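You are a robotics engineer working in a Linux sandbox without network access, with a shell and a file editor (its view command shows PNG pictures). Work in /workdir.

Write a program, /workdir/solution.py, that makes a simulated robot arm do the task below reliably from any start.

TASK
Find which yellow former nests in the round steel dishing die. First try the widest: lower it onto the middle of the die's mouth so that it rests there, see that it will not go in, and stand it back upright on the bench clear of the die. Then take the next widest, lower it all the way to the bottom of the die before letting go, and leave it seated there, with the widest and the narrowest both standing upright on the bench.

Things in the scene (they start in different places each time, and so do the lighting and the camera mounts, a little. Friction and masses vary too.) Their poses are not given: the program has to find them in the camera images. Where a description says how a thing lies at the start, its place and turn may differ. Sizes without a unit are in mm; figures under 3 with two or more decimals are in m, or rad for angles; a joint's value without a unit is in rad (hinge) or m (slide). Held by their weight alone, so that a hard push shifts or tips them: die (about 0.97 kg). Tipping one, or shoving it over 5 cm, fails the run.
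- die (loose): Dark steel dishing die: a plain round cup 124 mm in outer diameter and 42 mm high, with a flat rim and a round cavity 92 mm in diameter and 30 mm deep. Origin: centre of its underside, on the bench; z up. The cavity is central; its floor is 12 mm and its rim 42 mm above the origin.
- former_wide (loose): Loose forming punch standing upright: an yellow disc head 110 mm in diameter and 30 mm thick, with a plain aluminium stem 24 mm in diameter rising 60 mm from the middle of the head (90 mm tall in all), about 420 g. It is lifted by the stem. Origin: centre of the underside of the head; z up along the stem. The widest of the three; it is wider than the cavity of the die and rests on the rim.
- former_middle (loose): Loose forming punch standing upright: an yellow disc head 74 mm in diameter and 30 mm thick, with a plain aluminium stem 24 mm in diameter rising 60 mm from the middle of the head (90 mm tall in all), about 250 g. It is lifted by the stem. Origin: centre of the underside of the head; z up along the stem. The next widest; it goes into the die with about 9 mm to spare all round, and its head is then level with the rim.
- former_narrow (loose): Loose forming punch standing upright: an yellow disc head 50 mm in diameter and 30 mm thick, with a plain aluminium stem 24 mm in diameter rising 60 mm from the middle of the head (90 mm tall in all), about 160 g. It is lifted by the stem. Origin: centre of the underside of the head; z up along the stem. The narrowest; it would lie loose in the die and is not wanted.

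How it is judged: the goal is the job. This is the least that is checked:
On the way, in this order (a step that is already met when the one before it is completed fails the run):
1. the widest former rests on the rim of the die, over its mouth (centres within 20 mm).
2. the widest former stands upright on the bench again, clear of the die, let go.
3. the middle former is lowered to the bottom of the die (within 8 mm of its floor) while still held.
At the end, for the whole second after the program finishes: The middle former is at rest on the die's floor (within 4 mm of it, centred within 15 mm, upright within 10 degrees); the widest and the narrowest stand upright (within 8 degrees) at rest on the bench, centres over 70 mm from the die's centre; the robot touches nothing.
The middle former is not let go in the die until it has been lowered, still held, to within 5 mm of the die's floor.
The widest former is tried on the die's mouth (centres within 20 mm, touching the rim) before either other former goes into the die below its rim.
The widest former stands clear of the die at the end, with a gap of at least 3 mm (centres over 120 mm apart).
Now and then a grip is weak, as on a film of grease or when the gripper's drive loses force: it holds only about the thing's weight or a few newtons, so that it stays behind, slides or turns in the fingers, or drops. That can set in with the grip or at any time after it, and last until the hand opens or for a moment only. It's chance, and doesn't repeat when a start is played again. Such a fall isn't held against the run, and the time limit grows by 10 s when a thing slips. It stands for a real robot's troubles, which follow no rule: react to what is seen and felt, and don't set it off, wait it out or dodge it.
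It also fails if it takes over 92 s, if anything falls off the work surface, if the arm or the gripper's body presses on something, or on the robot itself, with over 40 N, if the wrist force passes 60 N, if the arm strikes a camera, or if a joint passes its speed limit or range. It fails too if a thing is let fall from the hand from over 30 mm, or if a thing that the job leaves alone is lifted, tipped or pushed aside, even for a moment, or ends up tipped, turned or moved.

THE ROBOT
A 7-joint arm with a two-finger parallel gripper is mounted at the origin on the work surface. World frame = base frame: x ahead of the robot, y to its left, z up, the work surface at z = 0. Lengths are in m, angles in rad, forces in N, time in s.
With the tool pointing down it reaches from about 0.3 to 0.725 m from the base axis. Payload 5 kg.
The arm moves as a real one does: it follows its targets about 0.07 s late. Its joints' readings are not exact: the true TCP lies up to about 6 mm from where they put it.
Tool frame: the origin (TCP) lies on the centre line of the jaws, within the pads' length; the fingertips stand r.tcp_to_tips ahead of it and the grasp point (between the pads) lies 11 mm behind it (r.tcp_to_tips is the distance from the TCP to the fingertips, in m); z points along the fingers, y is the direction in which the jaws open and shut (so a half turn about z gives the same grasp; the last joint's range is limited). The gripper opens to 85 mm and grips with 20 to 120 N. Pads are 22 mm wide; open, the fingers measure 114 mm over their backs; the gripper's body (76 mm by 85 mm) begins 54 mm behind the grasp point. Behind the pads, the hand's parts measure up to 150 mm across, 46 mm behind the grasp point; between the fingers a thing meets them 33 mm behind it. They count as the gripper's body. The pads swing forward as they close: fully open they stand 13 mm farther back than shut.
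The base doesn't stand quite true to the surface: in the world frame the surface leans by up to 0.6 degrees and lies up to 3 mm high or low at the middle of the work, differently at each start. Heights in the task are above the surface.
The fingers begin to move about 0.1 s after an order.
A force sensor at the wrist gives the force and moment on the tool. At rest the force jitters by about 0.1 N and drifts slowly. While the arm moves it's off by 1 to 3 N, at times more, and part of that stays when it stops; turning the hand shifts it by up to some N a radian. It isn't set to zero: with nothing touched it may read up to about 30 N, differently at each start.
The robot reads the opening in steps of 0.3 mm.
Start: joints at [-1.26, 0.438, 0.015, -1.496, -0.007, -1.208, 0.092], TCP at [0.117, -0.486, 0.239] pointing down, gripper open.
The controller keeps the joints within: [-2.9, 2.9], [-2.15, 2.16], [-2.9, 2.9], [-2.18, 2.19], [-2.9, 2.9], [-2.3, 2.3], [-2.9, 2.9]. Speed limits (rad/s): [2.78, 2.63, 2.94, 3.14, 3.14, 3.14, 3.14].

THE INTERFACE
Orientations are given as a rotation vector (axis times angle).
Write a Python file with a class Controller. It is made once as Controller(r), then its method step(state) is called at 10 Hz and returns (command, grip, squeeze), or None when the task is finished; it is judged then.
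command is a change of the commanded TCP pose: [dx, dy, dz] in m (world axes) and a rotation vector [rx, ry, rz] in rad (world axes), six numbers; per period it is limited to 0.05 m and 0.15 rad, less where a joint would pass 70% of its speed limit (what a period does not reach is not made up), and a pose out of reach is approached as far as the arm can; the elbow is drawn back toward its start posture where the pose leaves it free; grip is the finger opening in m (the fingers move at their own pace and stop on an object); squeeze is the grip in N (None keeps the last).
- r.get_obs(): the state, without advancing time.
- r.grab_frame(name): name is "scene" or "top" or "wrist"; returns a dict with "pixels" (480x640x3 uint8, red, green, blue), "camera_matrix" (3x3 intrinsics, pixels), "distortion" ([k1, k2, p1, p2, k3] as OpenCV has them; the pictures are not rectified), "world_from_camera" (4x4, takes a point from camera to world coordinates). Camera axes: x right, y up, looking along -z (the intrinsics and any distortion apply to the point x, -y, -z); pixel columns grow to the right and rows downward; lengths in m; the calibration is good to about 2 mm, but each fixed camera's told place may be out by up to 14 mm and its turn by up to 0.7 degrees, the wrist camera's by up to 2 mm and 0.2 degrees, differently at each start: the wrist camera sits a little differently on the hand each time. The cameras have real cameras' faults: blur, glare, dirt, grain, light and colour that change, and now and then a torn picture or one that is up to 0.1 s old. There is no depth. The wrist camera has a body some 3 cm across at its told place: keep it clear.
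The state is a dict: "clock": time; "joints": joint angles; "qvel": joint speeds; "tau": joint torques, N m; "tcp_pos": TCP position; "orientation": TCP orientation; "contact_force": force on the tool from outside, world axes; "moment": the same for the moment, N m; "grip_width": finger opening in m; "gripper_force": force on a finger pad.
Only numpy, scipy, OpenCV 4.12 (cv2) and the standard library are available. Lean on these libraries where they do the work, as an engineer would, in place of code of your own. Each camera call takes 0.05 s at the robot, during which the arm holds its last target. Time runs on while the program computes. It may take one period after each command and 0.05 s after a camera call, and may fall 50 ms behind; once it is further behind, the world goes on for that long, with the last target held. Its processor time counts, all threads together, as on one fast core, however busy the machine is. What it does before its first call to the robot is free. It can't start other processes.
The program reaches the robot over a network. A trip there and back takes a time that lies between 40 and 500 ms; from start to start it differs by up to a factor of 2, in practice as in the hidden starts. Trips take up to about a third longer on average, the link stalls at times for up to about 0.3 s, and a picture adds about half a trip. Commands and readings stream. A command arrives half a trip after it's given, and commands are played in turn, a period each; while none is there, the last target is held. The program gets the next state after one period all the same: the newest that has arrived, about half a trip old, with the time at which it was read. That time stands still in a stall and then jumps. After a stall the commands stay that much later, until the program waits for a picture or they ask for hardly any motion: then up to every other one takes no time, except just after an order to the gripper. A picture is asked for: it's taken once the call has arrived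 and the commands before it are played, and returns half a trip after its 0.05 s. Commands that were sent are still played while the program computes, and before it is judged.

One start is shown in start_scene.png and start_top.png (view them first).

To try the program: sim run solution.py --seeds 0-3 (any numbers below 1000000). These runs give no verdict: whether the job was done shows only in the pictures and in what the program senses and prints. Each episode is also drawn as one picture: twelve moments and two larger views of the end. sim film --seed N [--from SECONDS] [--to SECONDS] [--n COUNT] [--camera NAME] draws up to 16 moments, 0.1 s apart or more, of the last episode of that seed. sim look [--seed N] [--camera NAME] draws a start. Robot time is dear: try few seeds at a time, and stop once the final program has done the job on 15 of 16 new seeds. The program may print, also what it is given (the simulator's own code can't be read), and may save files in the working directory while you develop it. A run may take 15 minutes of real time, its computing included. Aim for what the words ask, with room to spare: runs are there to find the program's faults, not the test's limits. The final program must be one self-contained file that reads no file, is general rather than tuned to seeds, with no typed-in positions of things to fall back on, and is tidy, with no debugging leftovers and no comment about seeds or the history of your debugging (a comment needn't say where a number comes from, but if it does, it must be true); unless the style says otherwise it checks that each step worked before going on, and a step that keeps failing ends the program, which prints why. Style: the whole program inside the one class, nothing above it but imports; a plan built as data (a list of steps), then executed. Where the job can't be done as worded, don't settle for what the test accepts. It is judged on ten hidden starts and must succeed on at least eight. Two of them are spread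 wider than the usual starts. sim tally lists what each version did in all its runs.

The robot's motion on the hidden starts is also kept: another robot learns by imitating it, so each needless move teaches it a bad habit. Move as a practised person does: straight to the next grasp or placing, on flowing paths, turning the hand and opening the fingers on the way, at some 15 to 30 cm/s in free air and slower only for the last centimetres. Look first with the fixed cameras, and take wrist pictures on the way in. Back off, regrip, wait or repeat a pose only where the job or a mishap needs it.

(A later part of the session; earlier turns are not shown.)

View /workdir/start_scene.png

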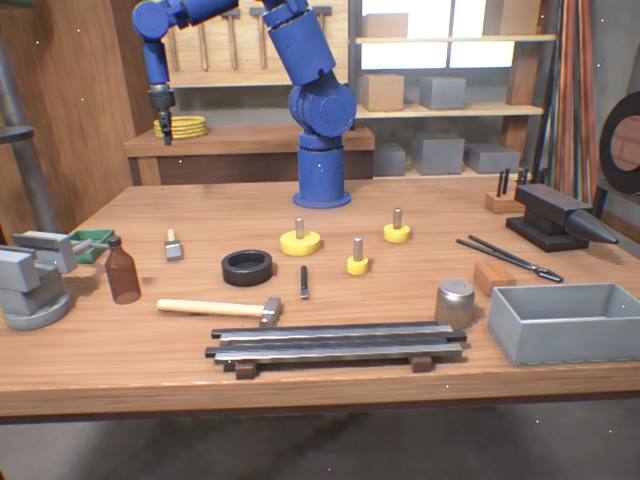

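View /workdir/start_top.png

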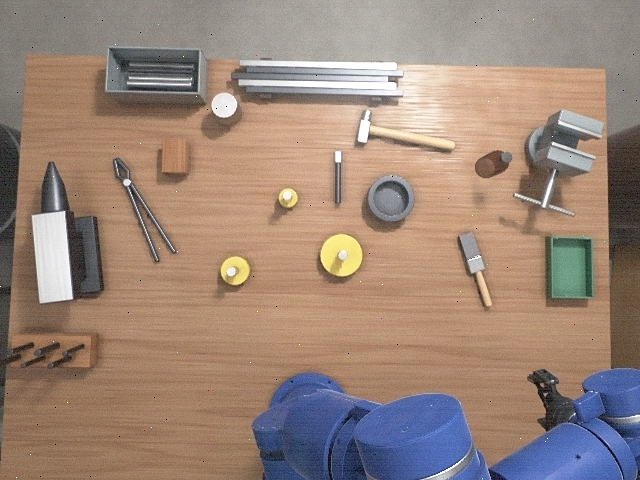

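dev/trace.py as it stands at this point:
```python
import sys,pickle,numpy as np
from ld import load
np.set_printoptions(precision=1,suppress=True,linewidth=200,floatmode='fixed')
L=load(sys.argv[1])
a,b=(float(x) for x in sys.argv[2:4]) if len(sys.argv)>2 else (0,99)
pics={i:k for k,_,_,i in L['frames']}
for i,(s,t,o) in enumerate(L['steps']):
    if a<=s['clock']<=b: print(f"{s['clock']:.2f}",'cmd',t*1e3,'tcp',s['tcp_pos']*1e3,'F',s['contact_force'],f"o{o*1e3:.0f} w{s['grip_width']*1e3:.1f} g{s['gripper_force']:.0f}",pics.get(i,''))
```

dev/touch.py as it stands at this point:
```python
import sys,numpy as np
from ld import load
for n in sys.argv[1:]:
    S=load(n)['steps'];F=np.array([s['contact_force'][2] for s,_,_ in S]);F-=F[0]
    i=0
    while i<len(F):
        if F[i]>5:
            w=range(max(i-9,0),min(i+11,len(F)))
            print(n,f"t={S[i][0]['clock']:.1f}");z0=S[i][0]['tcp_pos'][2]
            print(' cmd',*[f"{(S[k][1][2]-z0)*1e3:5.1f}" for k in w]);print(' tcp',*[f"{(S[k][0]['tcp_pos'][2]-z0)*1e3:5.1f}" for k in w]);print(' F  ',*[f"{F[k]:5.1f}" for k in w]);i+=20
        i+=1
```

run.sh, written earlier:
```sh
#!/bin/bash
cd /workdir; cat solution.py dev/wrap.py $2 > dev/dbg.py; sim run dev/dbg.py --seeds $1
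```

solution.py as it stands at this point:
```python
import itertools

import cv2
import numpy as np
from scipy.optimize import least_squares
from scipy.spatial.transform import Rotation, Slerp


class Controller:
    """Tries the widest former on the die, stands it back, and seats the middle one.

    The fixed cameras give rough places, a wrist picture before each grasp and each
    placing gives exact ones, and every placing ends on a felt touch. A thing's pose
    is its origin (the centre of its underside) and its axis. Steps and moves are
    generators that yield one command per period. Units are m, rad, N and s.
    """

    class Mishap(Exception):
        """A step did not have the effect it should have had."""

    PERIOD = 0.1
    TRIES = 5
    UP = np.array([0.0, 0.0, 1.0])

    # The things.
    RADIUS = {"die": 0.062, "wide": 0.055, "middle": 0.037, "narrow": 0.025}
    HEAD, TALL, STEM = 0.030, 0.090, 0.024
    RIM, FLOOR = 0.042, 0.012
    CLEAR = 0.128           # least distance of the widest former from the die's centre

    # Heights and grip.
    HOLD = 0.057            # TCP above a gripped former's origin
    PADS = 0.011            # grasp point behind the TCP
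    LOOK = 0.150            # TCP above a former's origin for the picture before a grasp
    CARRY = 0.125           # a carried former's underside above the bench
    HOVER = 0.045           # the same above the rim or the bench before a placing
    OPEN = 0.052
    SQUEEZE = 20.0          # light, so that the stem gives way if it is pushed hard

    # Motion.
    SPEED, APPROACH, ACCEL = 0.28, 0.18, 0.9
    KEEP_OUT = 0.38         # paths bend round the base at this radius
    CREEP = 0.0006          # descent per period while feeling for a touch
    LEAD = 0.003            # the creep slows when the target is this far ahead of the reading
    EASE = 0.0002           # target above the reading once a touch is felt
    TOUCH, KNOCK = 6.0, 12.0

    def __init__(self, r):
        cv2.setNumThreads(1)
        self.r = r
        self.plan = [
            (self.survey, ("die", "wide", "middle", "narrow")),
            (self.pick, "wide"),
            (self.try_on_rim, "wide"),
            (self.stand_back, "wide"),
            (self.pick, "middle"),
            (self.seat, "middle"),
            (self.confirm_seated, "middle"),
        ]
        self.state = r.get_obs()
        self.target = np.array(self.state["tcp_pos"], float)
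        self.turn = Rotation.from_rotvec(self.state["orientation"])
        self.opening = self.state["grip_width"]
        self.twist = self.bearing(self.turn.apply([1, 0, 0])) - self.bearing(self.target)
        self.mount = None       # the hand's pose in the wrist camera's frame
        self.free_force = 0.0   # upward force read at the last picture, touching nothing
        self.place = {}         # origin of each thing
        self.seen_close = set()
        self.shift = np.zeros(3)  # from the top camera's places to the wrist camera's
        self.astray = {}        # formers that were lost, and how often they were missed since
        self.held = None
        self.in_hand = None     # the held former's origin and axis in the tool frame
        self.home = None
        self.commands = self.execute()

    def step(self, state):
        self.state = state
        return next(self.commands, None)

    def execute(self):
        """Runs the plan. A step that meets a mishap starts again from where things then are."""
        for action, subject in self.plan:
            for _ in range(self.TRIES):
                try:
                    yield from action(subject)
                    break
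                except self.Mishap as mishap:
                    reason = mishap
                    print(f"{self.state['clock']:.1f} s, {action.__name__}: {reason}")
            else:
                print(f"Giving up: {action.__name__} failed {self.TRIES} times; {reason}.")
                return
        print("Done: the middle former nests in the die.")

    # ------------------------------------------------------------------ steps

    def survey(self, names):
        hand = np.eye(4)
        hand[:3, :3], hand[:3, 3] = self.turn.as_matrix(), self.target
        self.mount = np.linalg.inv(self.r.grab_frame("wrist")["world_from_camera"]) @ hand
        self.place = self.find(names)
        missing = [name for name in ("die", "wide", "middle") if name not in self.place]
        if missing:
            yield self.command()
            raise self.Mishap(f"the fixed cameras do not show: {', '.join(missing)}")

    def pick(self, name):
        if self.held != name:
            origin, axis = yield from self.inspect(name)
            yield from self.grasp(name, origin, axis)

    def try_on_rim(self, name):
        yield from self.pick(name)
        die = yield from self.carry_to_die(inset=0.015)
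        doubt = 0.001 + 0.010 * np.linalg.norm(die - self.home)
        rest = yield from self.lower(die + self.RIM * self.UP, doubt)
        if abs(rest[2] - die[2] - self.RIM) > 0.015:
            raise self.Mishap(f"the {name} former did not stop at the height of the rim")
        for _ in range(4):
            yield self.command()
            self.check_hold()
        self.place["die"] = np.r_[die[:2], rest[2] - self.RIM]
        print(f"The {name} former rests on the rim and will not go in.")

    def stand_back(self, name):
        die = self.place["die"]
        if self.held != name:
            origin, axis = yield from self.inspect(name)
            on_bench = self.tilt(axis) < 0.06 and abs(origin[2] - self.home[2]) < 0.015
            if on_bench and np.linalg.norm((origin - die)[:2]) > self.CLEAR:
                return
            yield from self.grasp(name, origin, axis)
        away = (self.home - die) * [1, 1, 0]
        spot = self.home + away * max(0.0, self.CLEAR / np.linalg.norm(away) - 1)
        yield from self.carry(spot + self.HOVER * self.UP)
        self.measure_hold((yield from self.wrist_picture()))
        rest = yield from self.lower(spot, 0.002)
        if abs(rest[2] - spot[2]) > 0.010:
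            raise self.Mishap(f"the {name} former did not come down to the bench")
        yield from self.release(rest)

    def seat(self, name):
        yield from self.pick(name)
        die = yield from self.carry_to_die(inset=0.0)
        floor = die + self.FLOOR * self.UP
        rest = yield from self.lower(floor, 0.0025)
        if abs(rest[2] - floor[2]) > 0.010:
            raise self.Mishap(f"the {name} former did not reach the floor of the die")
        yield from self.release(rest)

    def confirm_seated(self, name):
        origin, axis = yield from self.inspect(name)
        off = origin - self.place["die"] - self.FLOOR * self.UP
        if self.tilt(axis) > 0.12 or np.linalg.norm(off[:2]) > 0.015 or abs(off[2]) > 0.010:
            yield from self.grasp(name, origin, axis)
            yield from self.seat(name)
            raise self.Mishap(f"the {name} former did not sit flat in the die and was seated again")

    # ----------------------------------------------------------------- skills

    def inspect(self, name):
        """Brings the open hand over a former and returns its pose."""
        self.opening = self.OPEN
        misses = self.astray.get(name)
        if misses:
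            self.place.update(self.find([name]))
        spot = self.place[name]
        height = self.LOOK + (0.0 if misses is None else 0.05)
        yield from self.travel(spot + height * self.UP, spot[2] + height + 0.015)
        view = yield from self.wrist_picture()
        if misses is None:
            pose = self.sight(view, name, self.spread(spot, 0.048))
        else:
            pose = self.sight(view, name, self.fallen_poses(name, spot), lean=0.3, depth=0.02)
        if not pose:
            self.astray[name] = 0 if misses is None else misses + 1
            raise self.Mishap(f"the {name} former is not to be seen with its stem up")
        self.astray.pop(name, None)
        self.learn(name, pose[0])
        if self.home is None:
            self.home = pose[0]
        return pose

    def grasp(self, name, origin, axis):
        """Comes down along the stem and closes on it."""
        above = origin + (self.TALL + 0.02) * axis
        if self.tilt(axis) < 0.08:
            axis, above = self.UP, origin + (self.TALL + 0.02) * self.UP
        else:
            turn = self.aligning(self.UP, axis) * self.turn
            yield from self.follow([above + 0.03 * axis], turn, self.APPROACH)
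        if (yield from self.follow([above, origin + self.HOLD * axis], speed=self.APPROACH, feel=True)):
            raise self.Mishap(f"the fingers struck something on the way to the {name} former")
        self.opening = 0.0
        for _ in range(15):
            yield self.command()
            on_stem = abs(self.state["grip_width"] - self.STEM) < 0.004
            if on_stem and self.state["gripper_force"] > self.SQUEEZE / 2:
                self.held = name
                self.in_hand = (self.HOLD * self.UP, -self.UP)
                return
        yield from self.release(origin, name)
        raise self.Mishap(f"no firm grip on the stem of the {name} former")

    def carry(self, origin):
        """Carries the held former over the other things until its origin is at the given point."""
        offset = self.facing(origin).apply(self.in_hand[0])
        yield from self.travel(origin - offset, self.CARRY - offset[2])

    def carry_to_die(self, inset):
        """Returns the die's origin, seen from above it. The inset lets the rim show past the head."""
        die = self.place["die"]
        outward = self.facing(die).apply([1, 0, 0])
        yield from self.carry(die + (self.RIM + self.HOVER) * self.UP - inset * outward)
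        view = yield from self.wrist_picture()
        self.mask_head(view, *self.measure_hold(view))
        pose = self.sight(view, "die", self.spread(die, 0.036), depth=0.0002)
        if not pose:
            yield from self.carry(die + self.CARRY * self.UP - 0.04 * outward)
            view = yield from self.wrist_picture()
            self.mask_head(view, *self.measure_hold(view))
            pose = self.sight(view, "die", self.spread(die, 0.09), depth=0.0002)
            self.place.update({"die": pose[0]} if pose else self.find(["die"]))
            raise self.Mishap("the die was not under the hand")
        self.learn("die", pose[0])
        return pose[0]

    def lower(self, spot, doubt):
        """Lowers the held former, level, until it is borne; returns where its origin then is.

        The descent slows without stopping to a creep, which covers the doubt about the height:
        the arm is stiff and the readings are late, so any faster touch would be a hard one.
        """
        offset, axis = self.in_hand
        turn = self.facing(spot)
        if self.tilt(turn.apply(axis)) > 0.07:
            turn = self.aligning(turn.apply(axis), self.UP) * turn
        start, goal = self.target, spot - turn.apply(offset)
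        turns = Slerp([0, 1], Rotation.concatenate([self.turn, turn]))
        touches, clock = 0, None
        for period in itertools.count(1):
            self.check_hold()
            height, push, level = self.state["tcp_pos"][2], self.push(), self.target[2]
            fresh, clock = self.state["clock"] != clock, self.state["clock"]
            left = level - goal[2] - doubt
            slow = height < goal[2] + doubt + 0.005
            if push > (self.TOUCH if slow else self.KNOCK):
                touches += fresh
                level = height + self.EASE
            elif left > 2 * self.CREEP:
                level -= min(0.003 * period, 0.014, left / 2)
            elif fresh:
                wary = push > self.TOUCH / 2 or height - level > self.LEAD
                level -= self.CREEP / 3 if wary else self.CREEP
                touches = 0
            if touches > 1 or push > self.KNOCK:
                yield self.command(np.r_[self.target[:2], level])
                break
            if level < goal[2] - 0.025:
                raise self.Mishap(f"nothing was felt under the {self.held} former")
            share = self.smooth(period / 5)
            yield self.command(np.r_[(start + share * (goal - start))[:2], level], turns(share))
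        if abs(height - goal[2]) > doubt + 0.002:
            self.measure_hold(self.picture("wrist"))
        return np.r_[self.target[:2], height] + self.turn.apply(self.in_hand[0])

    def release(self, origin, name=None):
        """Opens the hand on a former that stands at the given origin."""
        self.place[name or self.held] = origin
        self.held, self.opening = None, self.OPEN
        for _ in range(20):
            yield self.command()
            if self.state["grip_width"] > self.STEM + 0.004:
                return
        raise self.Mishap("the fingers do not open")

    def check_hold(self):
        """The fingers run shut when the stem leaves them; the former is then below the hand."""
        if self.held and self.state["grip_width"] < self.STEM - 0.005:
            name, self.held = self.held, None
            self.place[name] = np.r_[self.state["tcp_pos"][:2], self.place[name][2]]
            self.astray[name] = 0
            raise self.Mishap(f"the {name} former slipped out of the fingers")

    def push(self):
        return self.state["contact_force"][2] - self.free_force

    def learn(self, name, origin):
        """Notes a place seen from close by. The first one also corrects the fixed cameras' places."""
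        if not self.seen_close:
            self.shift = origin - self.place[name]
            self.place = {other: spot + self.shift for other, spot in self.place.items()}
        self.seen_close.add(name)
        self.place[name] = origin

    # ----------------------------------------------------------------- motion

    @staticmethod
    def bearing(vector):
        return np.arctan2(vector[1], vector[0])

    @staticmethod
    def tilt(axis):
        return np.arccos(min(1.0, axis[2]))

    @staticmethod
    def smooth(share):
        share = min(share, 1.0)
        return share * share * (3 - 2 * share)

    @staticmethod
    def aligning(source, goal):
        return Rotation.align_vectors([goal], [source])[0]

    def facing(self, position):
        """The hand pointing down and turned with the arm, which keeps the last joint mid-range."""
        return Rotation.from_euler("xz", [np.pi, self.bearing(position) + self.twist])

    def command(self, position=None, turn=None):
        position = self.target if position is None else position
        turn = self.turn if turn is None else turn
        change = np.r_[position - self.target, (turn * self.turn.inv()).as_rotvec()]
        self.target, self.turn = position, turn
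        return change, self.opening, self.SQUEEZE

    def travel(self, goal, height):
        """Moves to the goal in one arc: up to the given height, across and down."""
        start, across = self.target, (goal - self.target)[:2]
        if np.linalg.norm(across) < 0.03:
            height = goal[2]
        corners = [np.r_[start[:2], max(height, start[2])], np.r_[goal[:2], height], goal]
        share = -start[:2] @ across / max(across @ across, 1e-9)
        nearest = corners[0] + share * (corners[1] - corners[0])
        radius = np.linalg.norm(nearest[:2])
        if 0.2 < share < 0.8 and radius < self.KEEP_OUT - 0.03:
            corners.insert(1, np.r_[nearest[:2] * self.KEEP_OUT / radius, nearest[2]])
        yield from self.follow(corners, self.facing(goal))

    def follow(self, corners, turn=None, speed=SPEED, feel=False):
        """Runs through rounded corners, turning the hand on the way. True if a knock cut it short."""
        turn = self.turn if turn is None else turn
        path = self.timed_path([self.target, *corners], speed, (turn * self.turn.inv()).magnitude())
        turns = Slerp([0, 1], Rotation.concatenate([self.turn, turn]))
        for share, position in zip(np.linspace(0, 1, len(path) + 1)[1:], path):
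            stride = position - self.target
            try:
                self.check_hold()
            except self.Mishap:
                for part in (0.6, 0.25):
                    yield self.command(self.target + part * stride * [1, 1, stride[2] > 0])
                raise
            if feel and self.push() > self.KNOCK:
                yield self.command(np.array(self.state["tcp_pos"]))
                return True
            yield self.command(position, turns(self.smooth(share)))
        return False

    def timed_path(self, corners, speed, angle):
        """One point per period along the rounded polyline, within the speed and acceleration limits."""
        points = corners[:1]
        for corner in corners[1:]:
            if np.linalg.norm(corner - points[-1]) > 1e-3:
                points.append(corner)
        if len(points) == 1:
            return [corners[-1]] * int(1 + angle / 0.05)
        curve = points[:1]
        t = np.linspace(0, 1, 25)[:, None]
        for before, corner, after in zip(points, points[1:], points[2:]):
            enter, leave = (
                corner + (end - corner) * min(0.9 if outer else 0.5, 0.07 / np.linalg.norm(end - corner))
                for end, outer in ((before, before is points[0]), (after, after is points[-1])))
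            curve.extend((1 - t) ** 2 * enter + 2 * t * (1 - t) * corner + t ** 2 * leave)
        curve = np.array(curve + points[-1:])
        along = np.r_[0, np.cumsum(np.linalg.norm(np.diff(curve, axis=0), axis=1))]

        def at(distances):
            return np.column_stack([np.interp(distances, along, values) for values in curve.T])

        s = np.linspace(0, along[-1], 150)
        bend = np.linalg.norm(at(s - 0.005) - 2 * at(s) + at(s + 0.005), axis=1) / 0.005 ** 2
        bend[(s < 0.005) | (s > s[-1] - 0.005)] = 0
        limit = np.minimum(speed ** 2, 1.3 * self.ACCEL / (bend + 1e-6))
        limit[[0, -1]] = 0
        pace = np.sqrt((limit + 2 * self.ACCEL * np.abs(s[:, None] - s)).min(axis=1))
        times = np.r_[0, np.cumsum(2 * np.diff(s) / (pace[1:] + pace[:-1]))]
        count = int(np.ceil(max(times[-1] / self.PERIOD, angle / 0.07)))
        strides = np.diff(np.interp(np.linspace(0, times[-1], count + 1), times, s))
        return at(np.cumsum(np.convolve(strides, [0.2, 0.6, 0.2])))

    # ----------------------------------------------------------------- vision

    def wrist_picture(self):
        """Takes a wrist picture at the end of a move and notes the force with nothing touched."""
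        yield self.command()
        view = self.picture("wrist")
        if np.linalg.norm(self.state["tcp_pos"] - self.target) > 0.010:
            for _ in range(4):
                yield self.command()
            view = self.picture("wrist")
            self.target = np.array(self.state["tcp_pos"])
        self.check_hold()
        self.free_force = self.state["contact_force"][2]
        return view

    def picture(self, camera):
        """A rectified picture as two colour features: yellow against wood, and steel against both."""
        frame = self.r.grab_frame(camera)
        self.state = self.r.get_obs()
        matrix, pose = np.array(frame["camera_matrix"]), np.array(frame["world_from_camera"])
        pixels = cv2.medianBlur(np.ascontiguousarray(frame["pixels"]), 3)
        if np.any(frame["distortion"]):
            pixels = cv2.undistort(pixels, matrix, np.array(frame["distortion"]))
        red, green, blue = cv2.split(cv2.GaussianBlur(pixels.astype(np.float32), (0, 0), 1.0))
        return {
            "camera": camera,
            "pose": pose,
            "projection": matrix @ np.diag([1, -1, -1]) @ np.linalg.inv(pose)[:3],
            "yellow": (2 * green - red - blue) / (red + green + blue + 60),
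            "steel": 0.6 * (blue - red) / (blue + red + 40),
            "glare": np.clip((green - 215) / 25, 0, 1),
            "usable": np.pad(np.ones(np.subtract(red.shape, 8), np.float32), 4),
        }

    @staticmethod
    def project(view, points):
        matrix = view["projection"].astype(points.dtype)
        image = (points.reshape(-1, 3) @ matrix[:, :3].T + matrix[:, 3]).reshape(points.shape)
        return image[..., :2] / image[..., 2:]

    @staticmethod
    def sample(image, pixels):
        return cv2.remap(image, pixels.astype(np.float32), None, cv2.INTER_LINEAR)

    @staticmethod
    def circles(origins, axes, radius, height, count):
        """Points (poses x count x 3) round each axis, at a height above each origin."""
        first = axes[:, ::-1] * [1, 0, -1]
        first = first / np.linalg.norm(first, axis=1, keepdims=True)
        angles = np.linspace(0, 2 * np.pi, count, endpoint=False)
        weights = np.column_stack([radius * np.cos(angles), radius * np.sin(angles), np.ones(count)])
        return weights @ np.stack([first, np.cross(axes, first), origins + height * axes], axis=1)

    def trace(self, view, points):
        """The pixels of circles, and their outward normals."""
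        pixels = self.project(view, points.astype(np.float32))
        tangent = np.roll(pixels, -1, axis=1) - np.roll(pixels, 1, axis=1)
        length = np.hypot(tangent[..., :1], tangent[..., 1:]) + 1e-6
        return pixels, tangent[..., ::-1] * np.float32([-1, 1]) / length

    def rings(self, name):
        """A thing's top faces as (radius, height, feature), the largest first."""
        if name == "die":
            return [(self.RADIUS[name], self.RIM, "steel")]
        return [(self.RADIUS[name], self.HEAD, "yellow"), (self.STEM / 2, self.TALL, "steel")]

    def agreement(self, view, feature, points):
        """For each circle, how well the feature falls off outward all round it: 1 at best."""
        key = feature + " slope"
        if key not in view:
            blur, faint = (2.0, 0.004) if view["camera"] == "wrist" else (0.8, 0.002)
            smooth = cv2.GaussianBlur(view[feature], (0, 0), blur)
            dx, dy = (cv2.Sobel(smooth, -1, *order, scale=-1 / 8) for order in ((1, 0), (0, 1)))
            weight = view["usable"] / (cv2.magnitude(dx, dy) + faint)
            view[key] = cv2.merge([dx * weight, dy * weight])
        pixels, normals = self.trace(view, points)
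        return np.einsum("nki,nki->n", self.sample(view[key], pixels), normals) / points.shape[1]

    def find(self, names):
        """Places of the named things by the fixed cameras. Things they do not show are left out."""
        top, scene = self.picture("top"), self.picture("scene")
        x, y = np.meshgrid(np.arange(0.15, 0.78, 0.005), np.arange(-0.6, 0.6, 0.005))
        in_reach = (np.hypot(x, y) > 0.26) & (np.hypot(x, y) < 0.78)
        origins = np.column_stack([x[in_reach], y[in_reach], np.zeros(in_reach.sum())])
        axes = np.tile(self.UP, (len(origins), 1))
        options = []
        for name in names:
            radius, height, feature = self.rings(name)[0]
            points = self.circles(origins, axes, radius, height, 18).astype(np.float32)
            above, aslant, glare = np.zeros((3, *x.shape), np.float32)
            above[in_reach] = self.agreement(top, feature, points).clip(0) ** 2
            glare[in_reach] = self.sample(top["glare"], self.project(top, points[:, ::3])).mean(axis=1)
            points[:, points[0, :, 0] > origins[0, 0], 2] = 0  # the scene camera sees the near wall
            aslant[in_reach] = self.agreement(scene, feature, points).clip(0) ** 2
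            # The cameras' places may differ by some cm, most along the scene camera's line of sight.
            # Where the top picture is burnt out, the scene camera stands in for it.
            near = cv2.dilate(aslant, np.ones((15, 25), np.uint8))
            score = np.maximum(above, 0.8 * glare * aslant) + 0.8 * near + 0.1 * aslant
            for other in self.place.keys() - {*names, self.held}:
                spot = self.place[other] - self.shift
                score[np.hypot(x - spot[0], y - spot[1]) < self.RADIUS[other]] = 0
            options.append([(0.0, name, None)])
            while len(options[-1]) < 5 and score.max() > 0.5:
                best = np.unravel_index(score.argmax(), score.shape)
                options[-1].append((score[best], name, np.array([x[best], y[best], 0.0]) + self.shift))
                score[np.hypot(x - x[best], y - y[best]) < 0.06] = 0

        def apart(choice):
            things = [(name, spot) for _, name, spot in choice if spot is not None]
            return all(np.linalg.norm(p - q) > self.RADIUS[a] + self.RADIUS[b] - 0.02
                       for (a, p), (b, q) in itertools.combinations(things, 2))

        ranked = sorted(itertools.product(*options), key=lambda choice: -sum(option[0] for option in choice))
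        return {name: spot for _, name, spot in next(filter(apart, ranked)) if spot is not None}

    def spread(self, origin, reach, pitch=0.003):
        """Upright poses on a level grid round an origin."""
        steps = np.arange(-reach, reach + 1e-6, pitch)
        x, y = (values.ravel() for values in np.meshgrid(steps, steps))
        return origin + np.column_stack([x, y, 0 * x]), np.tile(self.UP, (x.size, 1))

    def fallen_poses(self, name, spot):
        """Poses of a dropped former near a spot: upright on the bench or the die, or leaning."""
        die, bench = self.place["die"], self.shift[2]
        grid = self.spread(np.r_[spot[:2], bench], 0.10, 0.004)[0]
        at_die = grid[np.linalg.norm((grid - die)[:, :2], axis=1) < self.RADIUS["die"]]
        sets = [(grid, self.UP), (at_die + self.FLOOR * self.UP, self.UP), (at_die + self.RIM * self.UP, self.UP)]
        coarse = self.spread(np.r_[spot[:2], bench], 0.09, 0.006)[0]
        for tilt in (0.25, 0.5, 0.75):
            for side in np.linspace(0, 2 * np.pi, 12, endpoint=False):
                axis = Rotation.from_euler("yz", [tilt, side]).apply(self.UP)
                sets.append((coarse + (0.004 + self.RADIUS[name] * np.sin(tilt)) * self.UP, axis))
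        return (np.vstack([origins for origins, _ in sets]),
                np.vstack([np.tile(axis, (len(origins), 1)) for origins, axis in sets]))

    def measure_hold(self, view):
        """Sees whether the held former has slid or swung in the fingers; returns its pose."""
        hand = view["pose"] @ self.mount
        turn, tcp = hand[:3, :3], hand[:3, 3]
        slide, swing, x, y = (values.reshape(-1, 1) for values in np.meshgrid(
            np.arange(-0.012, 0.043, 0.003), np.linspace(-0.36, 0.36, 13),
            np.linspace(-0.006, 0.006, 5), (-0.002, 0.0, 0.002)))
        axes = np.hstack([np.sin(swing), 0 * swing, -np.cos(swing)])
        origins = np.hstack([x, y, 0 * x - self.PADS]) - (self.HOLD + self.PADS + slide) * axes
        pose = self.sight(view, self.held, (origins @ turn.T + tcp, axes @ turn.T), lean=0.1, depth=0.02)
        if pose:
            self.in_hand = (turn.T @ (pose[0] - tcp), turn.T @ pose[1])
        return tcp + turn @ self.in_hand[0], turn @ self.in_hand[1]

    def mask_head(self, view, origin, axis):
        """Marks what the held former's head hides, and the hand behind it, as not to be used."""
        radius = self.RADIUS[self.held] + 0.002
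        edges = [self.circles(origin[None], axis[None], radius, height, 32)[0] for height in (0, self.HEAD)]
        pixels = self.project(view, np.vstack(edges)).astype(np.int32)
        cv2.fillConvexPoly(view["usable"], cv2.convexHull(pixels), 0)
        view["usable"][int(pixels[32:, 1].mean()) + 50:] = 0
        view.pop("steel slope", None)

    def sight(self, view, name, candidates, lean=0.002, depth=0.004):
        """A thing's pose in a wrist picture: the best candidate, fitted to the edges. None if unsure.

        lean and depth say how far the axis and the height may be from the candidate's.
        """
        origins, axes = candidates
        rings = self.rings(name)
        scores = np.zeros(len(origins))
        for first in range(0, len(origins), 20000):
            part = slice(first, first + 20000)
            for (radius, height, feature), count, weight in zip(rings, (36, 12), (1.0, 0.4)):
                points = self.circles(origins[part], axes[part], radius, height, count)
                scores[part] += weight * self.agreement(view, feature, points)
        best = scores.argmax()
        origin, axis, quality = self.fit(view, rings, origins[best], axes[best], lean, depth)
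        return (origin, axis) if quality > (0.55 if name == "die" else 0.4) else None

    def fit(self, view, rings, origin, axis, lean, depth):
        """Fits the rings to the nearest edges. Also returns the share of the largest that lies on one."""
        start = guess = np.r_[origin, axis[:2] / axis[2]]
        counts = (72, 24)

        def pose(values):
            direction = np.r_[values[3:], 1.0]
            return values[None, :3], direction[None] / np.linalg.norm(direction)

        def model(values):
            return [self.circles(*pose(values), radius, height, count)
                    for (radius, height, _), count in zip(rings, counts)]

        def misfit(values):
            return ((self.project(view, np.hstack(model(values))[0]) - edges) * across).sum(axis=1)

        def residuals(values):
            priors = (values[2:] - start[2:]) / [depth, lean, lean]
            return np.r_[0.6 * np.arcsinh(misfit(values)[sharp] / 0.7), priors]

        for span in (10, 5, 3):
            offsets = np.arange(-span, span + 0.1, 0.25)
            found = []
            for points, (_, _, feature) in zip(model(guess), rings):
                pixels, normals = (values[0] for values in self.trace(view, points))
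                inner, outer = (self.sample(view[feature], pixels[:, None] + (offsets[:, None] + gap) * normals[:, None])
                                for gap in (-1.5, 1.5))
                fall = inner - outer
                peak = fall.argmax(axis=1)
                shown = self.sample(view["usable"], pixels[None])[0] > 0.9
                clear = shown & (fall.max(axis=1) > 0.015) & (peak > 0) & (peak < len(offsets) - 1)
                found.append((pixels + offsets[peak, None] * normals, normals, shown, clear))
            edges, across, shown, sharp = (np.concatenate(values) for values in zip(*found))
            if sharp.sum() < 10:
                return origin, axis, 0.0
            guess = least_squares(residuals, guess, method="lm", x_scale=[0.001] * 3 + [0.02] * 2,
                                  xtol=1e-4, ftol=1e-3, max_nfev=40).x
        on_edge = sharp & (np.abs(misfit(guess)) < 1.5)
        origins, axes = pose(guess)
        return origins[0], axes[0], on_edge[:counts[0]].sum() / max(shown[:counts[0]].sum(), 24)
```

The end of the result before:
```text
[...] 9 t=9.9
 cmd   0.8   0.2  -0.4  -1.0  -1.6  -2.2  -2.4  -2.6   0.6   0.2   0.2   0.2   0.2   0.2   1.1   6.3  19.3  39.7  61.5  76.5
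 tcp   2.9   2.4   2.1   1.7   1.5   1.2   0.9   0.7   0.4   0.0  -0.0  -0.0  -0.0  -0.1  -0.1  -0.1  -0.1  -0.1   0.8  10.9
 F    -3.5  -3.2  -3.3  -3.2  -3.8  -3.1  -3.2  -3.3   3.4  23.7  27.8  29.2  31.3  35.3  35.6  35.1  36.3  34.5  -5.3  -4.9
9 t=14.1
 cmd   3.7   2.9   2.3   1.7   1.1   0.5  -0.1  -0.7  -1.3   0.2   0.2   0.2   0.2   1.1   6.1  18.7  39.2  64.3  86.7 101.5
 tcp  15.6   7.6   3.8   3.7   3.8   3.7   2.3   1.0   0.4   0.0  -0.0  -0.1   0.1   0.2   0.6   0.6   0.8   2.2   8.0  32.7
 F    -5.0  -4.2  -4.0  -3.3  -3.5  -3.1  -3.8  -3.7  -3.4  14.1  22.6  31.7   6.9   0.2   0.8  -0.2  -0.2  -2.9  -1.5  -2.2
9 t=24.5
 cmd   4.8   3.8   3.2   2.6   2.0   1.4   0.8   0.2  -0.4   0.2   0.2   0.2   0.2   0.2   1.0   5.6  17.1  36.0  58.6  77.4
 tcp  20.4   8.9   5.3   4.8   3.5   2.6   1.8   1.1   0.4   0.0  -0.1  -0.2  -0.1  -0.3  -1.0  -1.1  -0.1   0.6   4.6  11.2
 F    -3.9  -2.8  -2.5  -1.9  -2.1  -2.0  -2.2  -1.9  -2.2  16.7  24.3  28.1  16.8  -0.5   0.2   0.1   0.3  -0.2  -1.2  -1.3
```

```bash
cd /workdir; python3 dev/trace.py 6 18.3 22.5; python3 - <<'E'
s=open('solution.py').read()
s=s.replace('''                level = height + self.EASE
''','''                level = self.eased()
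''')
s=s.replace('''        for _ in range(4):
            yield self.command()
            self.check_hold()
''','''        for _ in range(4):
            yield self.command(np.r_[self.target[:2], self.eased()])
            self.check_hold()
''')
s=s.replace('''    def learn(''','''    def eased(self):
        """The target height that keeps a held former borne by what it touches, and pressed lightly."""
        return self.state["tcp_pos"][2] + max(0.0, self.push() - self.TOUCH) * self.GIVE

    def learn(''')
s=s.replace('''    CREEP = 0.0006 ''','''    CREEP = 0.0005 ''').replace("LEAD = 0.003  ","LEAD = 0.0022 ")
s=s.replace("    EASE = 0.0002           # target above the reading once a touch is felt\n","    GIVE = 3e-5             # how far the target yields per N once a touch is felt\n")
open('solution.py','w').write(s)
E
dev/run.sh 6 ; dev/run.sh 17-19; python3 dev/touch.py 10 11 12 13
```

```text
18.32 cmd [475.3  31.0  52.9] tcp [474.2  30.4  52.0] F [ 0.8 -7.2 -1.1] o0 w51.9 g0 
18.42 cmd [475.3  31.0  52.9] tcp [474.0  30.3  52.1] F [ 1.0 -7.2 -1.0] o0 w41.2 g0 
18.52 cmd [475.3  31.0  52.9] tcp [473.9  30.4  52.2] F [ 1.0 -6.6  0.2] o0 w26.2 g1 
18.61 cmd [475.3  31.0  53.8] tcp [473.8  30.3  52.2] F [ 2.5 -7.0  2.6] o0 w23.4 g23 
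18.72 cmd [475.3  31.0  59.1] tcp [473.6  30.3  52.3] F [ 1.3 -7.1 -1.7] o0 w23.4 g22 
18.80 cmd [475.3  31.0  72.1] tcp [473.5  30.4  52.3] F [ 1.1 -7.1 -2.2] o0 w23.4 g22 
18.92 cmd [475.3  31.0  93.2] tcp [473.8  30.5  52.8] F [-0.1 -7.0 -3.7] o0 w23.4 g22 
19.00 cmd [475.4  30.7 119.5] tcp [473.9  30.5  56.6] F [ 1.3 -6.4 -5.0] o0 w23.4 g22 
19.11 cmd [478.1  26.1 145.7] tcp [473.5  30.3  71.2] F [ 1.5 -7.1 -4.7] o0 w23.4 g14 
19.22 cmd [485.0  13.9 166.5] tcp [474.2  30.2  95.7] F [ 2.5 -8.3 -2.5] o0 w22.8 g10 
19.32 cmd [491.7   2.2 173.6] tcp [475.7  29.7 123.4] F [ 0.9 -7.9 -1.6] o0 w7.3 g0 
19.41 cmd [494.5  -2.7 176.6] tcp [479.5  27.8 148.9] F [-0.4 -6.1  0.4] o0 w0.0 g0 
19.51 cmd [494.5  -2.7 177.4] tcp [488.2  19.0 170.6] F [ 0.4 -6.2 -1.5] o52 w0.0 g0 
19.60 cmd [494.5  -2.6 182.0] tcp [495.4   6.3 179.7] F [ 1.8 -6.5 -0.9] o52 w0.0 g0 
19.70 cmd [494.0  -1.8 192.6] tcp [496.3  -3.7 181.9] F [ 0.9 -7.0 -1.5] o52 w0.0 g0 
19.82 cmd [491.3   2.8 205.5] tcp [494.0  -5.8 180.4] F [ 1.9 -6.8 -1.5] o52 w10.7 g0 
19.92 cmd [485.3  13.2 210.9] tcp [491.5  -3.0 181.4] F [ 1.7 -7.5 -2.6] o52 w25.7 g0 
20.00 cmd [478.8  24.4 208.4] tcp [491.0  -0.8 187.7] F [ 1.2 -7.6 -1.4] o52 w38.4 g0 
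20.10 cmd [475.9  29.4 201.0] tcp [490.7   1.5 201.8] F [-0.1 -9.0 -0.6] o52 w51.6 g0 
20.22 cmd [475.7  29.7 196.7] tcp [489.1  11.5 214.7] F [ 2.3 -7.9 -0.1] o52 w51.9 g0 
20.32 cmd [475.7  29.7 195.9] tcp [478.6  24.1 212.1] F [ 0.5 -6.6 -0.7] o52 w51.9 g0 
20.42 cmd [475.7  29.7 195.9] tcp [474.2  31.4 204.4] F [ 0.6 -6.6 -2.7] o52 w51.9 g0 
20.52 cmd [475.7  29.7 195.0] tcp [474.8  32.0 200.3] F [ 1.5 -6.5 -1.4] o52 w51.9 g0 wrist
20.95 cmd [475.7  29.7 189.7] tcp [475.6  29.8 196.6] F [ 1.2 -7.4 -1.1] o52 w51.9 g0 
21.03 cmd [475.6  29.6 177.2] tcp [475.9  29.7 196.6] F [ 1.0 -7.3 -0.8] o52 w51.9 g0 
21.15 cmd [475.5  29.6 160.2] tcp [477.4  30.0 195.5] F [ 1.7 -8.0  0.1] o52 w51.9 g0 
21.24 cmd [475.4  29.5 142.3] tcp [478.2  30.0 189.6] F [ 2.8 -6.6  0.7] o52 w51.9 g0 
21.35 cmd [475.3  29.5 124.4] tcp [477.6  29.8 174.5] F [ 3.1 -4.9  0.6] o52 w51.9 g0 
21.45 cmd [475.2  29.5 106.5] tcp [476.9  29.6 156.3] F [ 1.9 -7.8 -2.2] o52 w51.9 g0 
21.55 cmd [475.2  29.4  88.6] tcp [476.5  29.4 137.6] F [-0.2 -7.6 -0.7] o52 w51.9 g0 
21.62 cmd [475.1  29.4  71.7] tcp [476.3  29.4 124.0] F [ 0.2 -6.3 -1.3] o52 w51.9 g0 
21.74 cmd [475.1  29.4  59.2] tcp [476.1  28.8 103.2] F [ 1.2 -8.3 -1.0] o52 w51.9 g0 
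21.85 cmd [475.1  29.4  53.8] tcp [475.9  28.8  84.0] F [ 2.8 -7.3 -1.1] o52 w51.9 g0 
21.94 cmd [475.1  29.4  52.9] tcp [475.3  28.8  68.7] F [ 1.6 -8.1 -1.0] o52 w51.9 g0 
22.05 cmd [475.1  29.4  52.9] tcp [474.0  29.0  55.6] F [ 1.0 -7.2 -1.3] o0 w51.9 g0 
22.15 cmd [475.1  29.4  52.9] tcp [474.0  28.5  51.4] F [ 1.3 -6.8 -1.2] o0 w51.9 g0 
22.25 cmd [475.1  29.4  52.9] tcp [474.2  27.9  51.7] F [ 1.2 -7.2 -1.1] o0 w51.9 g0 
22.34 cmd [475.1  29.4  52.9] tcp [474.0  28.1  51.8] F [ 0.5 -7.1 -1.6] o0 w41.2 g0 
22.45 cmd [475.1  29.4  52.9] tcp [473.9  28.9  51.8] F [ 2.0 -6.8 -1.2] o0 w25.1 g0 
seed 6: ran (29.73 s, 0.18 s of it while the program computed)
  peaks (forces smoothed over 0.04 s; joint_speed as a share of its limit): {'wrist_N': 49.42, 'joint_speed': 0.24}
  printed:
    log 10
      4.2 fit R55 [562.2   3.5   1.6] [0.001 0.001] q1.00
        off wide [ 2.2 -1.5  1.6]
      8.3 fit R55 [ 404.3 -331.6   84.6] [0.009 0.004] q0.82
        hold [ 2.9  0.7 61. ] [ 0.003 -0.007]
      8.3 fit R62 [ 411.9 -329.9    1.6] [ 0. -0.] q0.97
        off die [-5.2  6.6 -0. ]
        lower 2.1s doubt 4.7 [0.  0.  1.3]
    The wide former rests on the rim and will not go in.
      13.7 fit R55 [562.7   1.2  48.6] [-0.002  0.009] q0.79
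        hold [ 2.9  0.8 61.2] [ 0.001 -0.007]
        lower 2.1s doubt 2.0 [0.  0.  0.2]
      19.0 fit R37 [551.5 371.1   0.2] [-0.  0.] q0.90
        off middle [ 4.3 -2.4 -1.4]
      24.5 fit R37 [ 415.  -329.7   92.5] [-0.001  0.003] q0.62
        hold [ 2.4  0.6 54.5] [-0.003 -0.003]
      24.5 fit R62 [ 412.2 -330.     2.8] [-0. -0.] q0.89
        off die [ 0.3 -0.1 -0.1]
        lower 2.3s doubt 2.5 [ 0.   0.  -0.6]
      28.4 fit R37 [ 412.1 -331.3   13.5] [0.001 0.001] q0.88
        off middle [-0.1 -1.3 -0.7]
    Done: the middle former nests in the die.
seed 6 drawn, picture: /workdir/pics/film_13_6.png
1 run
seed 17: ran (32.68 s, 0.21 s of it while the program computed)
  peaks (forces smoothed over 0.04 s; joint_speed as a share of its limit): {'wrist_N': 26.56, 'joint_speed': 0.26}
  printed:
    log 12
      4.7 fit R55 [402.4 307.    3.3] [ 0. -0.] q0.99
        off wide [ 17.4 -18.    3.3]
      10.2 fit R55 [ 486.5 -408.2   89.2] [0.001 0.006] q0.74
        hold [ 1.8 -0.3 57.6] [-0.006 -0.004]
      10.2 fit R62 [ 493.4 -420.5    3.2] [ 0. -0.] q0.60
        off die [-4.  -2.5 -0. ]
        lower 4.4s doubt 8.3 [ 0.   0.  -5.7]
    The wide former rests on the rim and will not go in.
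      19.0 fit R55 [404.  304.3  51. ] [-0.013  0.004] q0.76
        hold [ 2.  -0.2 57.8] [-0.006 -0.007]
        lower 1.9s doubt 2.0 [ 0.   0.  -0.4]
      23.4 fit R37 [422.6  19.5   0.1] [-0.001  0.   ] q0.89
        off middle [-4.8  2.5 -3.1]
      27.8 fit R37 [ 495.1 -420.1   82.6] [-0.011  0.021] q0.68
        hold [ 1.9 -0.1 58.8] [-0.024 -0.009]
      27.8 fit R62 [ 493.4 -420.5   -2.6] [-0. -0.] q0.85
        off die [-0.   0.1 -0.1]
        lower 1.8s doubt 2.5 [ 0.   0.  -0.1]
      31.3 fit R37 [ 492.1 -420.9   10.8] [0. 0.] q0.86
        off middle [-1.3 -0.4  1.5]
    Done: the middle former nests in the die.
seed 18: ran (26.77 s, 0.21 s of it while the program computed)
  peaks (forces smoothed over 0.04 s; joint_speed as a share of its limit): {'wrist_N': 31.16, 'joint_speed': 0.22}
  printed:
    log 11
      4.8 fit R55 [447.5 220.    0.6] [-0.002  0.   ] q1.00
        off wide [ -2.5 -15.    0.6]
      9.0 fit R55 [ 590.  -117.3   87.6] [-0.01   0.012] q0.72
        hold [ 2.7  0.7 56.9] [-0.013 -0.01 ]
      9.0 fit R62 [ 597.3 -121.7    0.6] [0. 0.] q1.00
        off die [-5.2 -1.7 -0. ]
        lower 1.9s doubt 4.7 [0.  0.  1.8]
    The wide former rests on the rim and will not go in.
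      14.0 fit R55 [449.3 218.   48.6] [-0.021 -0.001] q0.75
        hold [ 2.8  0.6 57. ] [-0.015 -0.005]
        lower 1.5s doubt 2.0 [0.  0.  1.2]
      17.9 fit R37 [521.1  15.4  -0.2] [-0.002  0.001] q0.85
        off middle [-6.4  0.4 -0.9]
      21.4 fit R37 [ 598.8 -123.6   93.1] [-0.026  0.009] q0.64
        hold [ 2.   0.5 54.5] [-0.027 -0.003]
      21.4 fit R62 [ 597.3 -121.8    2.3] [0. 0.] q0.89
        off die [-0.1 -0.  -0.1]
        lower 2.4s doubt 2.5 [ 0.   0.  -0.5]
      25.4 fit R37 [ 596.  -122.5   11.7] [-0.001  0.001] q0.88
        off middle [-1.2 -0.7 -2.1]
    Done: the middle former nests in the die.
seed 19: ran (27.47 s, 0.28 s of it while the program computed)
  peaks (forces smoothed over 0.04 s; joint_speed as a share of its limit): {'wrist_N': 50.68, 'joint_speed': 0.22}
  printed:
    log 13
      3.9 fit R55 [479.4 -86.9  -2.6] [-0.001 -0.   ] q0.97
        off wide [-15.6 -21.9  -2.6]
      7.5 fit R55 [ 493.6 -305.7   85.8] [-0.004  0.011] q0.78
        hold [ 2.9 -0.9 56.3] [-0.009 -0.005]
      7.5 fit R62 [ 503.9 -310.3   -2.7] [ 0. -0.] q1.00
        off die [-0.5  1.6 -0.1]
        lower 2.5s doubt 3.2 [ 0.   0.  -0.3]
    The wide former rests on the rim and will not go in.
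      12.6 fit R55 [478.9 -88.2  41.9] [-0.011  0.005] q0.79
        hold [ 2.8 -0.9 56.6] [-0.012 -0.002]
        lower 1.7s doubt 2.0 [0.  0.  0.4]
      17.4 fit R37 [450.3 300.9  -2.3] [-0.002 -0.   ] q0.89
        off middle [5.9 2.7 0.3]
      22.4 fit R37 [ 506.5 -309.    84.7] [-0.01   0.011] q0.64
        hold [ 2.5 -0.8 55.6] [-0.017 -0.004]
      22.4 fit R62 [ 503.9 -310.1   -3.1] [-0. -0.] q0.83
        off die [-0.   0.2 -0.1]
        lower 2.1s doubt 2.5 [ 0.   0.  -0.1]
      26.1 fit R37 [ 503.3 -311.2   10.2] [-0.001  0.   ] q0.79
        off middle [-0.5 -1.1  1.4]
    Done: the middle former nests in the die.
seed 17 drawn, picture: /workdir/pics/film_16_17.png
seed 18 drawn, picture: /workdir/pics/film_16_18.png
seed 19 drawn, picture: /workdir/pics/film_16_19.png
3 run
10 t=10.4
 cmd   1.4   0.9   0.4  -0.1  -0.6  -1.1  -1.6  -2.1   0.2   0.2   0.2   0.2   0.2   0.3   1.1   6.2  18.7  38.3  59.5  73.8
 tcp   2.8   2.4   2.0   1.8   1.4   1.0   0.7   0.4   0.2   0.0  -0.1  -0.1  -0.1  -0.2  -0.2  -0.2  -0.3  -0.3  -0.1   3.4
 F    -4.4  -4.9  -5.0  -4.5  -4.7  -5.0  -4.7  -2.4   2.9   9.3  11.4  13.6  13.8  15.2  18.1  23.2  19.4  24.3  -0.7  -6.0
10 t=15.7
 cmd   1.1   0.6   0.1  -0.4  -0.9  -1.4  -1.6  -2.1   0.1   0.4   0.4   0.4   0.4   0.4   0.4   1.2   6.4  19.2  39.9  64.8
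 tcp   3.3   2.1   1.9   1.3   0.8   1.0   0.9   0.4   0.1   0.0  -0.0  -0.0   0.0   0.1   0.3   0.7   1.0   1.2   1.4   1.6
 F    -4.7  -4.8  -4.6  -4.8  -4.9  -5.0  -4.8  -4.8   1.7  12.9  18.1  20.6  13.1  -2.2  -3.6   0.1   0.1   0.1   0.3   0.1
10 t=20.5
 cmd  16.7   6.1   1.6   0.9   0.9   0.9   0.9   0.9   0.9   1.8   7.2  19.8  40.5  66.4  91.9 111.6 122.6 125.7 125.7 125.7
 tcp  62.1  43.1  28.2  12.4   2.8  -0.1  -0.1  -0.1  -0.1   0.0   0.0   0.4   1.1   2.3   4.4  18.3  33.3  67.6  91.0 115.2
 F     2.0   1.2  -0.7  -1.2  -0.6  -0.2   0.3   0.3   0.6   5.4   0.2  -2.3  -1.9  -1.6  -2.6  -4.0  -3.4  -3.6  -2.1  -0.1
10 t=26.7
 cmd   2.5   2.0   1.5   1.0   0.5  -0.0  -0.5  -1.0  -1.5   0.3   0.3   0.3   0.3   1.1   5.8  17.5  36.7  59.6  78.7  90.4
 tcp   4.8   4.0   3.4   3.4   2.2   1.9   1.4   0.7   0.4   0.0  -0.1  -0.4  -0.4  -1.0  -1.9  -2.3  -1.5   0.8   9.4  27.1
 F    -1.8  -1.8  -1.9  -1.9  -1.8  -1.9  -2.3  -2.0  -1.9  14.4  24.8  39.5  48.7   0.6   0.2   0.3  -0.7  -0.6  -2.2  -2.0
11 t=6.4
 cmd   4.3  -0.2  -0.9  -0.9  -0.9  -0.9  -0.9  -0.9   0.0   5.3  18.3  39.5  65.7  91.4 110.8 121.1 123.5 123.5 123.5 123.5
 tcp  48.0  30.1  17.3   6.0  -0.3  -0.8  -0.7  -0.3   0.2   0.0   0.0   0.4   1.4   9.9  31.5  54.1  84.5 100.3 120.5 125.0
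 F    -0.6  -0.4  -0.5  -1.6  -0.5   0.3   0.0  -0.2  -0.2  19.5  12.1  -4.3  -3.5  -6.5  -7.7  -5.4  -5.5  -4.5  -4.9  -4.9
11 t=10.8
 cmd   2.6   2.1   1.6   1.1   0.6   0.1  -0.4  -0.9  -1.1   0.3   0.6   0.6   0.1   0.1   1.0   6.2  19.1  39.3  60.6  74.8
 tcp   3.3   2.8   2.4   2.0   1.5   1.1   0.8   0.4   0.1   0.0  -0.1  -0.1   0.1   0.1   0.1   0.1   0.1   0.7   4.9  16.0
 F    -4.1  -4.3  -4.4  -4.3  -4.6  -4.6  -4.5  -4.4  -0.8  12.0  21.7  25.2  -1.4  -2.3  -4.1  -3.5  -4.7  -5.0  -4.5  -5.5
11 t=15.5
 cmd   2.5   1.7   1.2   0.7   0.2  -0.3  -0.8   0.1   0.1   0.1   0.1   0.1   0.9   5.8  18.0  37.9  62.6  85.0 100.0 106.3
 tcp  15.5   4.9   2.4   2.5   2.6   1.9   0.7   0.0   0.1   0.0   0.3   0.6   0.7   0.6   0.5   0.7   2.0   3.0  10.9  30.6
 F    -5.5  -7.2  -4.8  -5.0  -4.6  -4.1  -4.9   4.3   3.2  13.6  -3.9  -4.8   0.1   0.3   0.2   0.1  -0.2  -1.1  -1.0  -0.8
11 t=19.5
 cmd  16.4   5.8   1.4   0.7   0.7   0.7   0.7   0.7   0.7   1.5   6.3  18.4  38.1  63.1  88.4 108.8 121.2 125.8 125.9 124.1
 tcp  66.7  52.5  36.9  20.3   7.8   1.2   0.3   0.2   0.2   0.0  -0.0  -0.1   0.0   2.4  11.8  31.2  54.5  72.6 103.4 122.2
 F     0.1  -0.4   0.2  -1.8   0.2  -0.6   0.3  -0.5  -0.0  17.5  25.1  29.3  10.3  -3.2  -3.3  -3.4  -0.9  -2.6  -1.6  -1.0
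11 t=23.6
 cmd   2.3   1.8   1.3   0.8   0.3  -0.2  -0.7  -1.2  -1.7   0.1   0.3   0.3   0.3   0.3   1.1   5.8  17.5  36.6  59.5  78.6
 tcp   4.7   4.5   3.7   2.8   2.1   1.8   1.4   0.8   0.3   0.0  -0.1  -0.1  -0.1  -0.1  -0.5  -1.1  -1.2  -1.2   0.3   9.3
 F    -2.3  -2.1  -2.1  -2.0  -2.3  -2.3  -2.3  -2.5  -2.0   6.9  15.4  22.9  25.9  29.7   1.6   0.5   0.2   0.0  -0.8  -1.0
12 t=14.4
 cmd   1.4   0.9   0.4  -0.1  -0.6  -1.1  -1.6  -2.1  -2.2   0.1   0.2   0.4   0.0   0.0   0.1   1.1   6.6  19.5  40.0  62.3
 tcp   3.3   2.9   2.5   2.0   1.6   1.2   0.8   0.5   0.2   0.0  -0.2  -0.2   0.0   0.0   0.1   0.2   0.3   0.3   0.8   3.8
 F    -3.5  -3.8  -3.6  -3.9  -3.9  -3.8  -4.0  -1.7   1.9   6.3  12.4  20.8   1.3   0.9   2.9   1.1   0.0  -1.5  -4.6  -4.2
12 t=20.7
 cmd   2.7   2.2   1.7   1.2   0.7   0.2  -0.3  -0.8  -1.3   0.1   0.3   0.3   0.3   0.3   1.2   6.5  19.6  40.8  66.3  88.6
 tcp   3.9   3.8   3.3   2.5   2.2   1.8   1.3   0.9   0.4   0.0  -0.0   0.0   0.5   1.0   1.2   0.9   0.8   1.6   5.0  20.2
 F    -4.3  -4.2  -4.1  -3.9  -3.9  -3.2  -3.7  -3.6  -3.7   5.3  13.6  -2.1  -3.8  -3.7   0.0   0.1   0.2   0.7  -1.9  -2.7
12 t=24.9
 cmd  16.0   5.2   0.6  -0.2  -0.2  -0.2  -0.2  -0.2  -0.2   0.7   6.0  19.2  40.4  66.7  92.4 111.9 122.3 124.7 124.7 124.7
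 tcp  63.4  48.8  29.3  15.5   5.3   0.3   0.0   0.0   0.0   0.0  -0.0  -0.2   0.3   4.0  18.7  42.0  67.4  96.0 113.7 124.7
 F    -0.2  -1.0  -1.4  -2.6  -0.8  -1.0   0.2   0.1   3.3  22.7  27.6   2.3  -2.2  -3.3  -3.1  -2.1  -0.1   1.4  -1.4  -1.4
12 t=29.3
 cmd   9.2   5.8   4.1   3.3   2.8   2.3   1.8   1.3   0.8   0.0   0.0  -0.1  -0.1  -0.1  -0.1  -0.1   0.7   5.1  16.3  34.6
 tcp  45.7  28.7  13.1   5.6   4.3   3.3   2.1   1.2   0.4   0.0   0.0  -0.2  -0.2  -0.5  -0.5  -0.4  -1.1  -1.4  -0.7   0.1
 F    -2.0  -2.3  -4.2  -2.9  -2.0  -1.7  -1.5  -2.2  -2.1   5.3   5.3   7.6   8.5  16.7  11.3  10.7   0.4   0.2   0.5  -0.2
13 t=9.7
 cmd   1.7   1.2   0.7   0.5  -0.0  -0.2  -0.7  -1.2  -1.3   0.1   0.2   0.3   0.4   0.4   0.5   1.3   6.5  19.3  39.7  62.1
 tcp   4.1   3.5   3.2   3.0   2.7   2.4   1.9   0.8   0.1   0.0  -0.0  -0.1  -0.1  -0.1  -0.1  -0.1  -0.1  -0.1  -0.1   1.3
 F    -3.9  -3.6  -3.3  -3.6  -3.2  -3.5  -3.4  -3.6  -0.2   5.5  10.9  16.1  17.6  19.4  21.1  22.5  24.2  25.3  29.2  -5.2
13 t=14.2
 cmd   2.4   1.9   1.4   0.9   0.4  -0.1  -0.6  -1.1  -1.2   0.5   0.5   0.5   0.5   1.3   6.4  18.9  39.3  64.4  86.8 101.4
 tcp   4.9   3.4   3.5   3.5   2.7   1.6   0.9   0.1   0.1   0.0  -0.0  -0.0   0.1   0.4   0.8   1.2   1.2   2.4   4.8  20.9
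 F    -4.5  -3.6  -3.6  -3.6  -3.1  -3.5  -3.4  -3.5   0.4  18.5  27.8  22.3  -2.5  -0.5   0.1   0.3   0.1  -0.2  -0.5  -1.2
13 t=24.4
 cmd   3.0   2.5   2.0   1.5   1.0   0.5  -0.0  -0.5  -0.7   0.7   0.7   0.7   0.7   1.5   6.1  17.6  36.5  59.1  77.9  89.5
 tcp   6.1   4.8   4.0   3.3   2.6   2.1   1.4   0.8   0.2   0.0  -0.1  -0.3  -0.3  -0.8  -1.8  -2.0  -2.0   2.9   8.7  20.5
 F    -3.1  -3.0  -2.6  -2.5  -2.6  -2.5  -2.6  -2.8   2.7  26.8  41.4  43.0  34.1  -0.3  -0.1   0.3   0.4  -1.2  -1.2  -1.7
```

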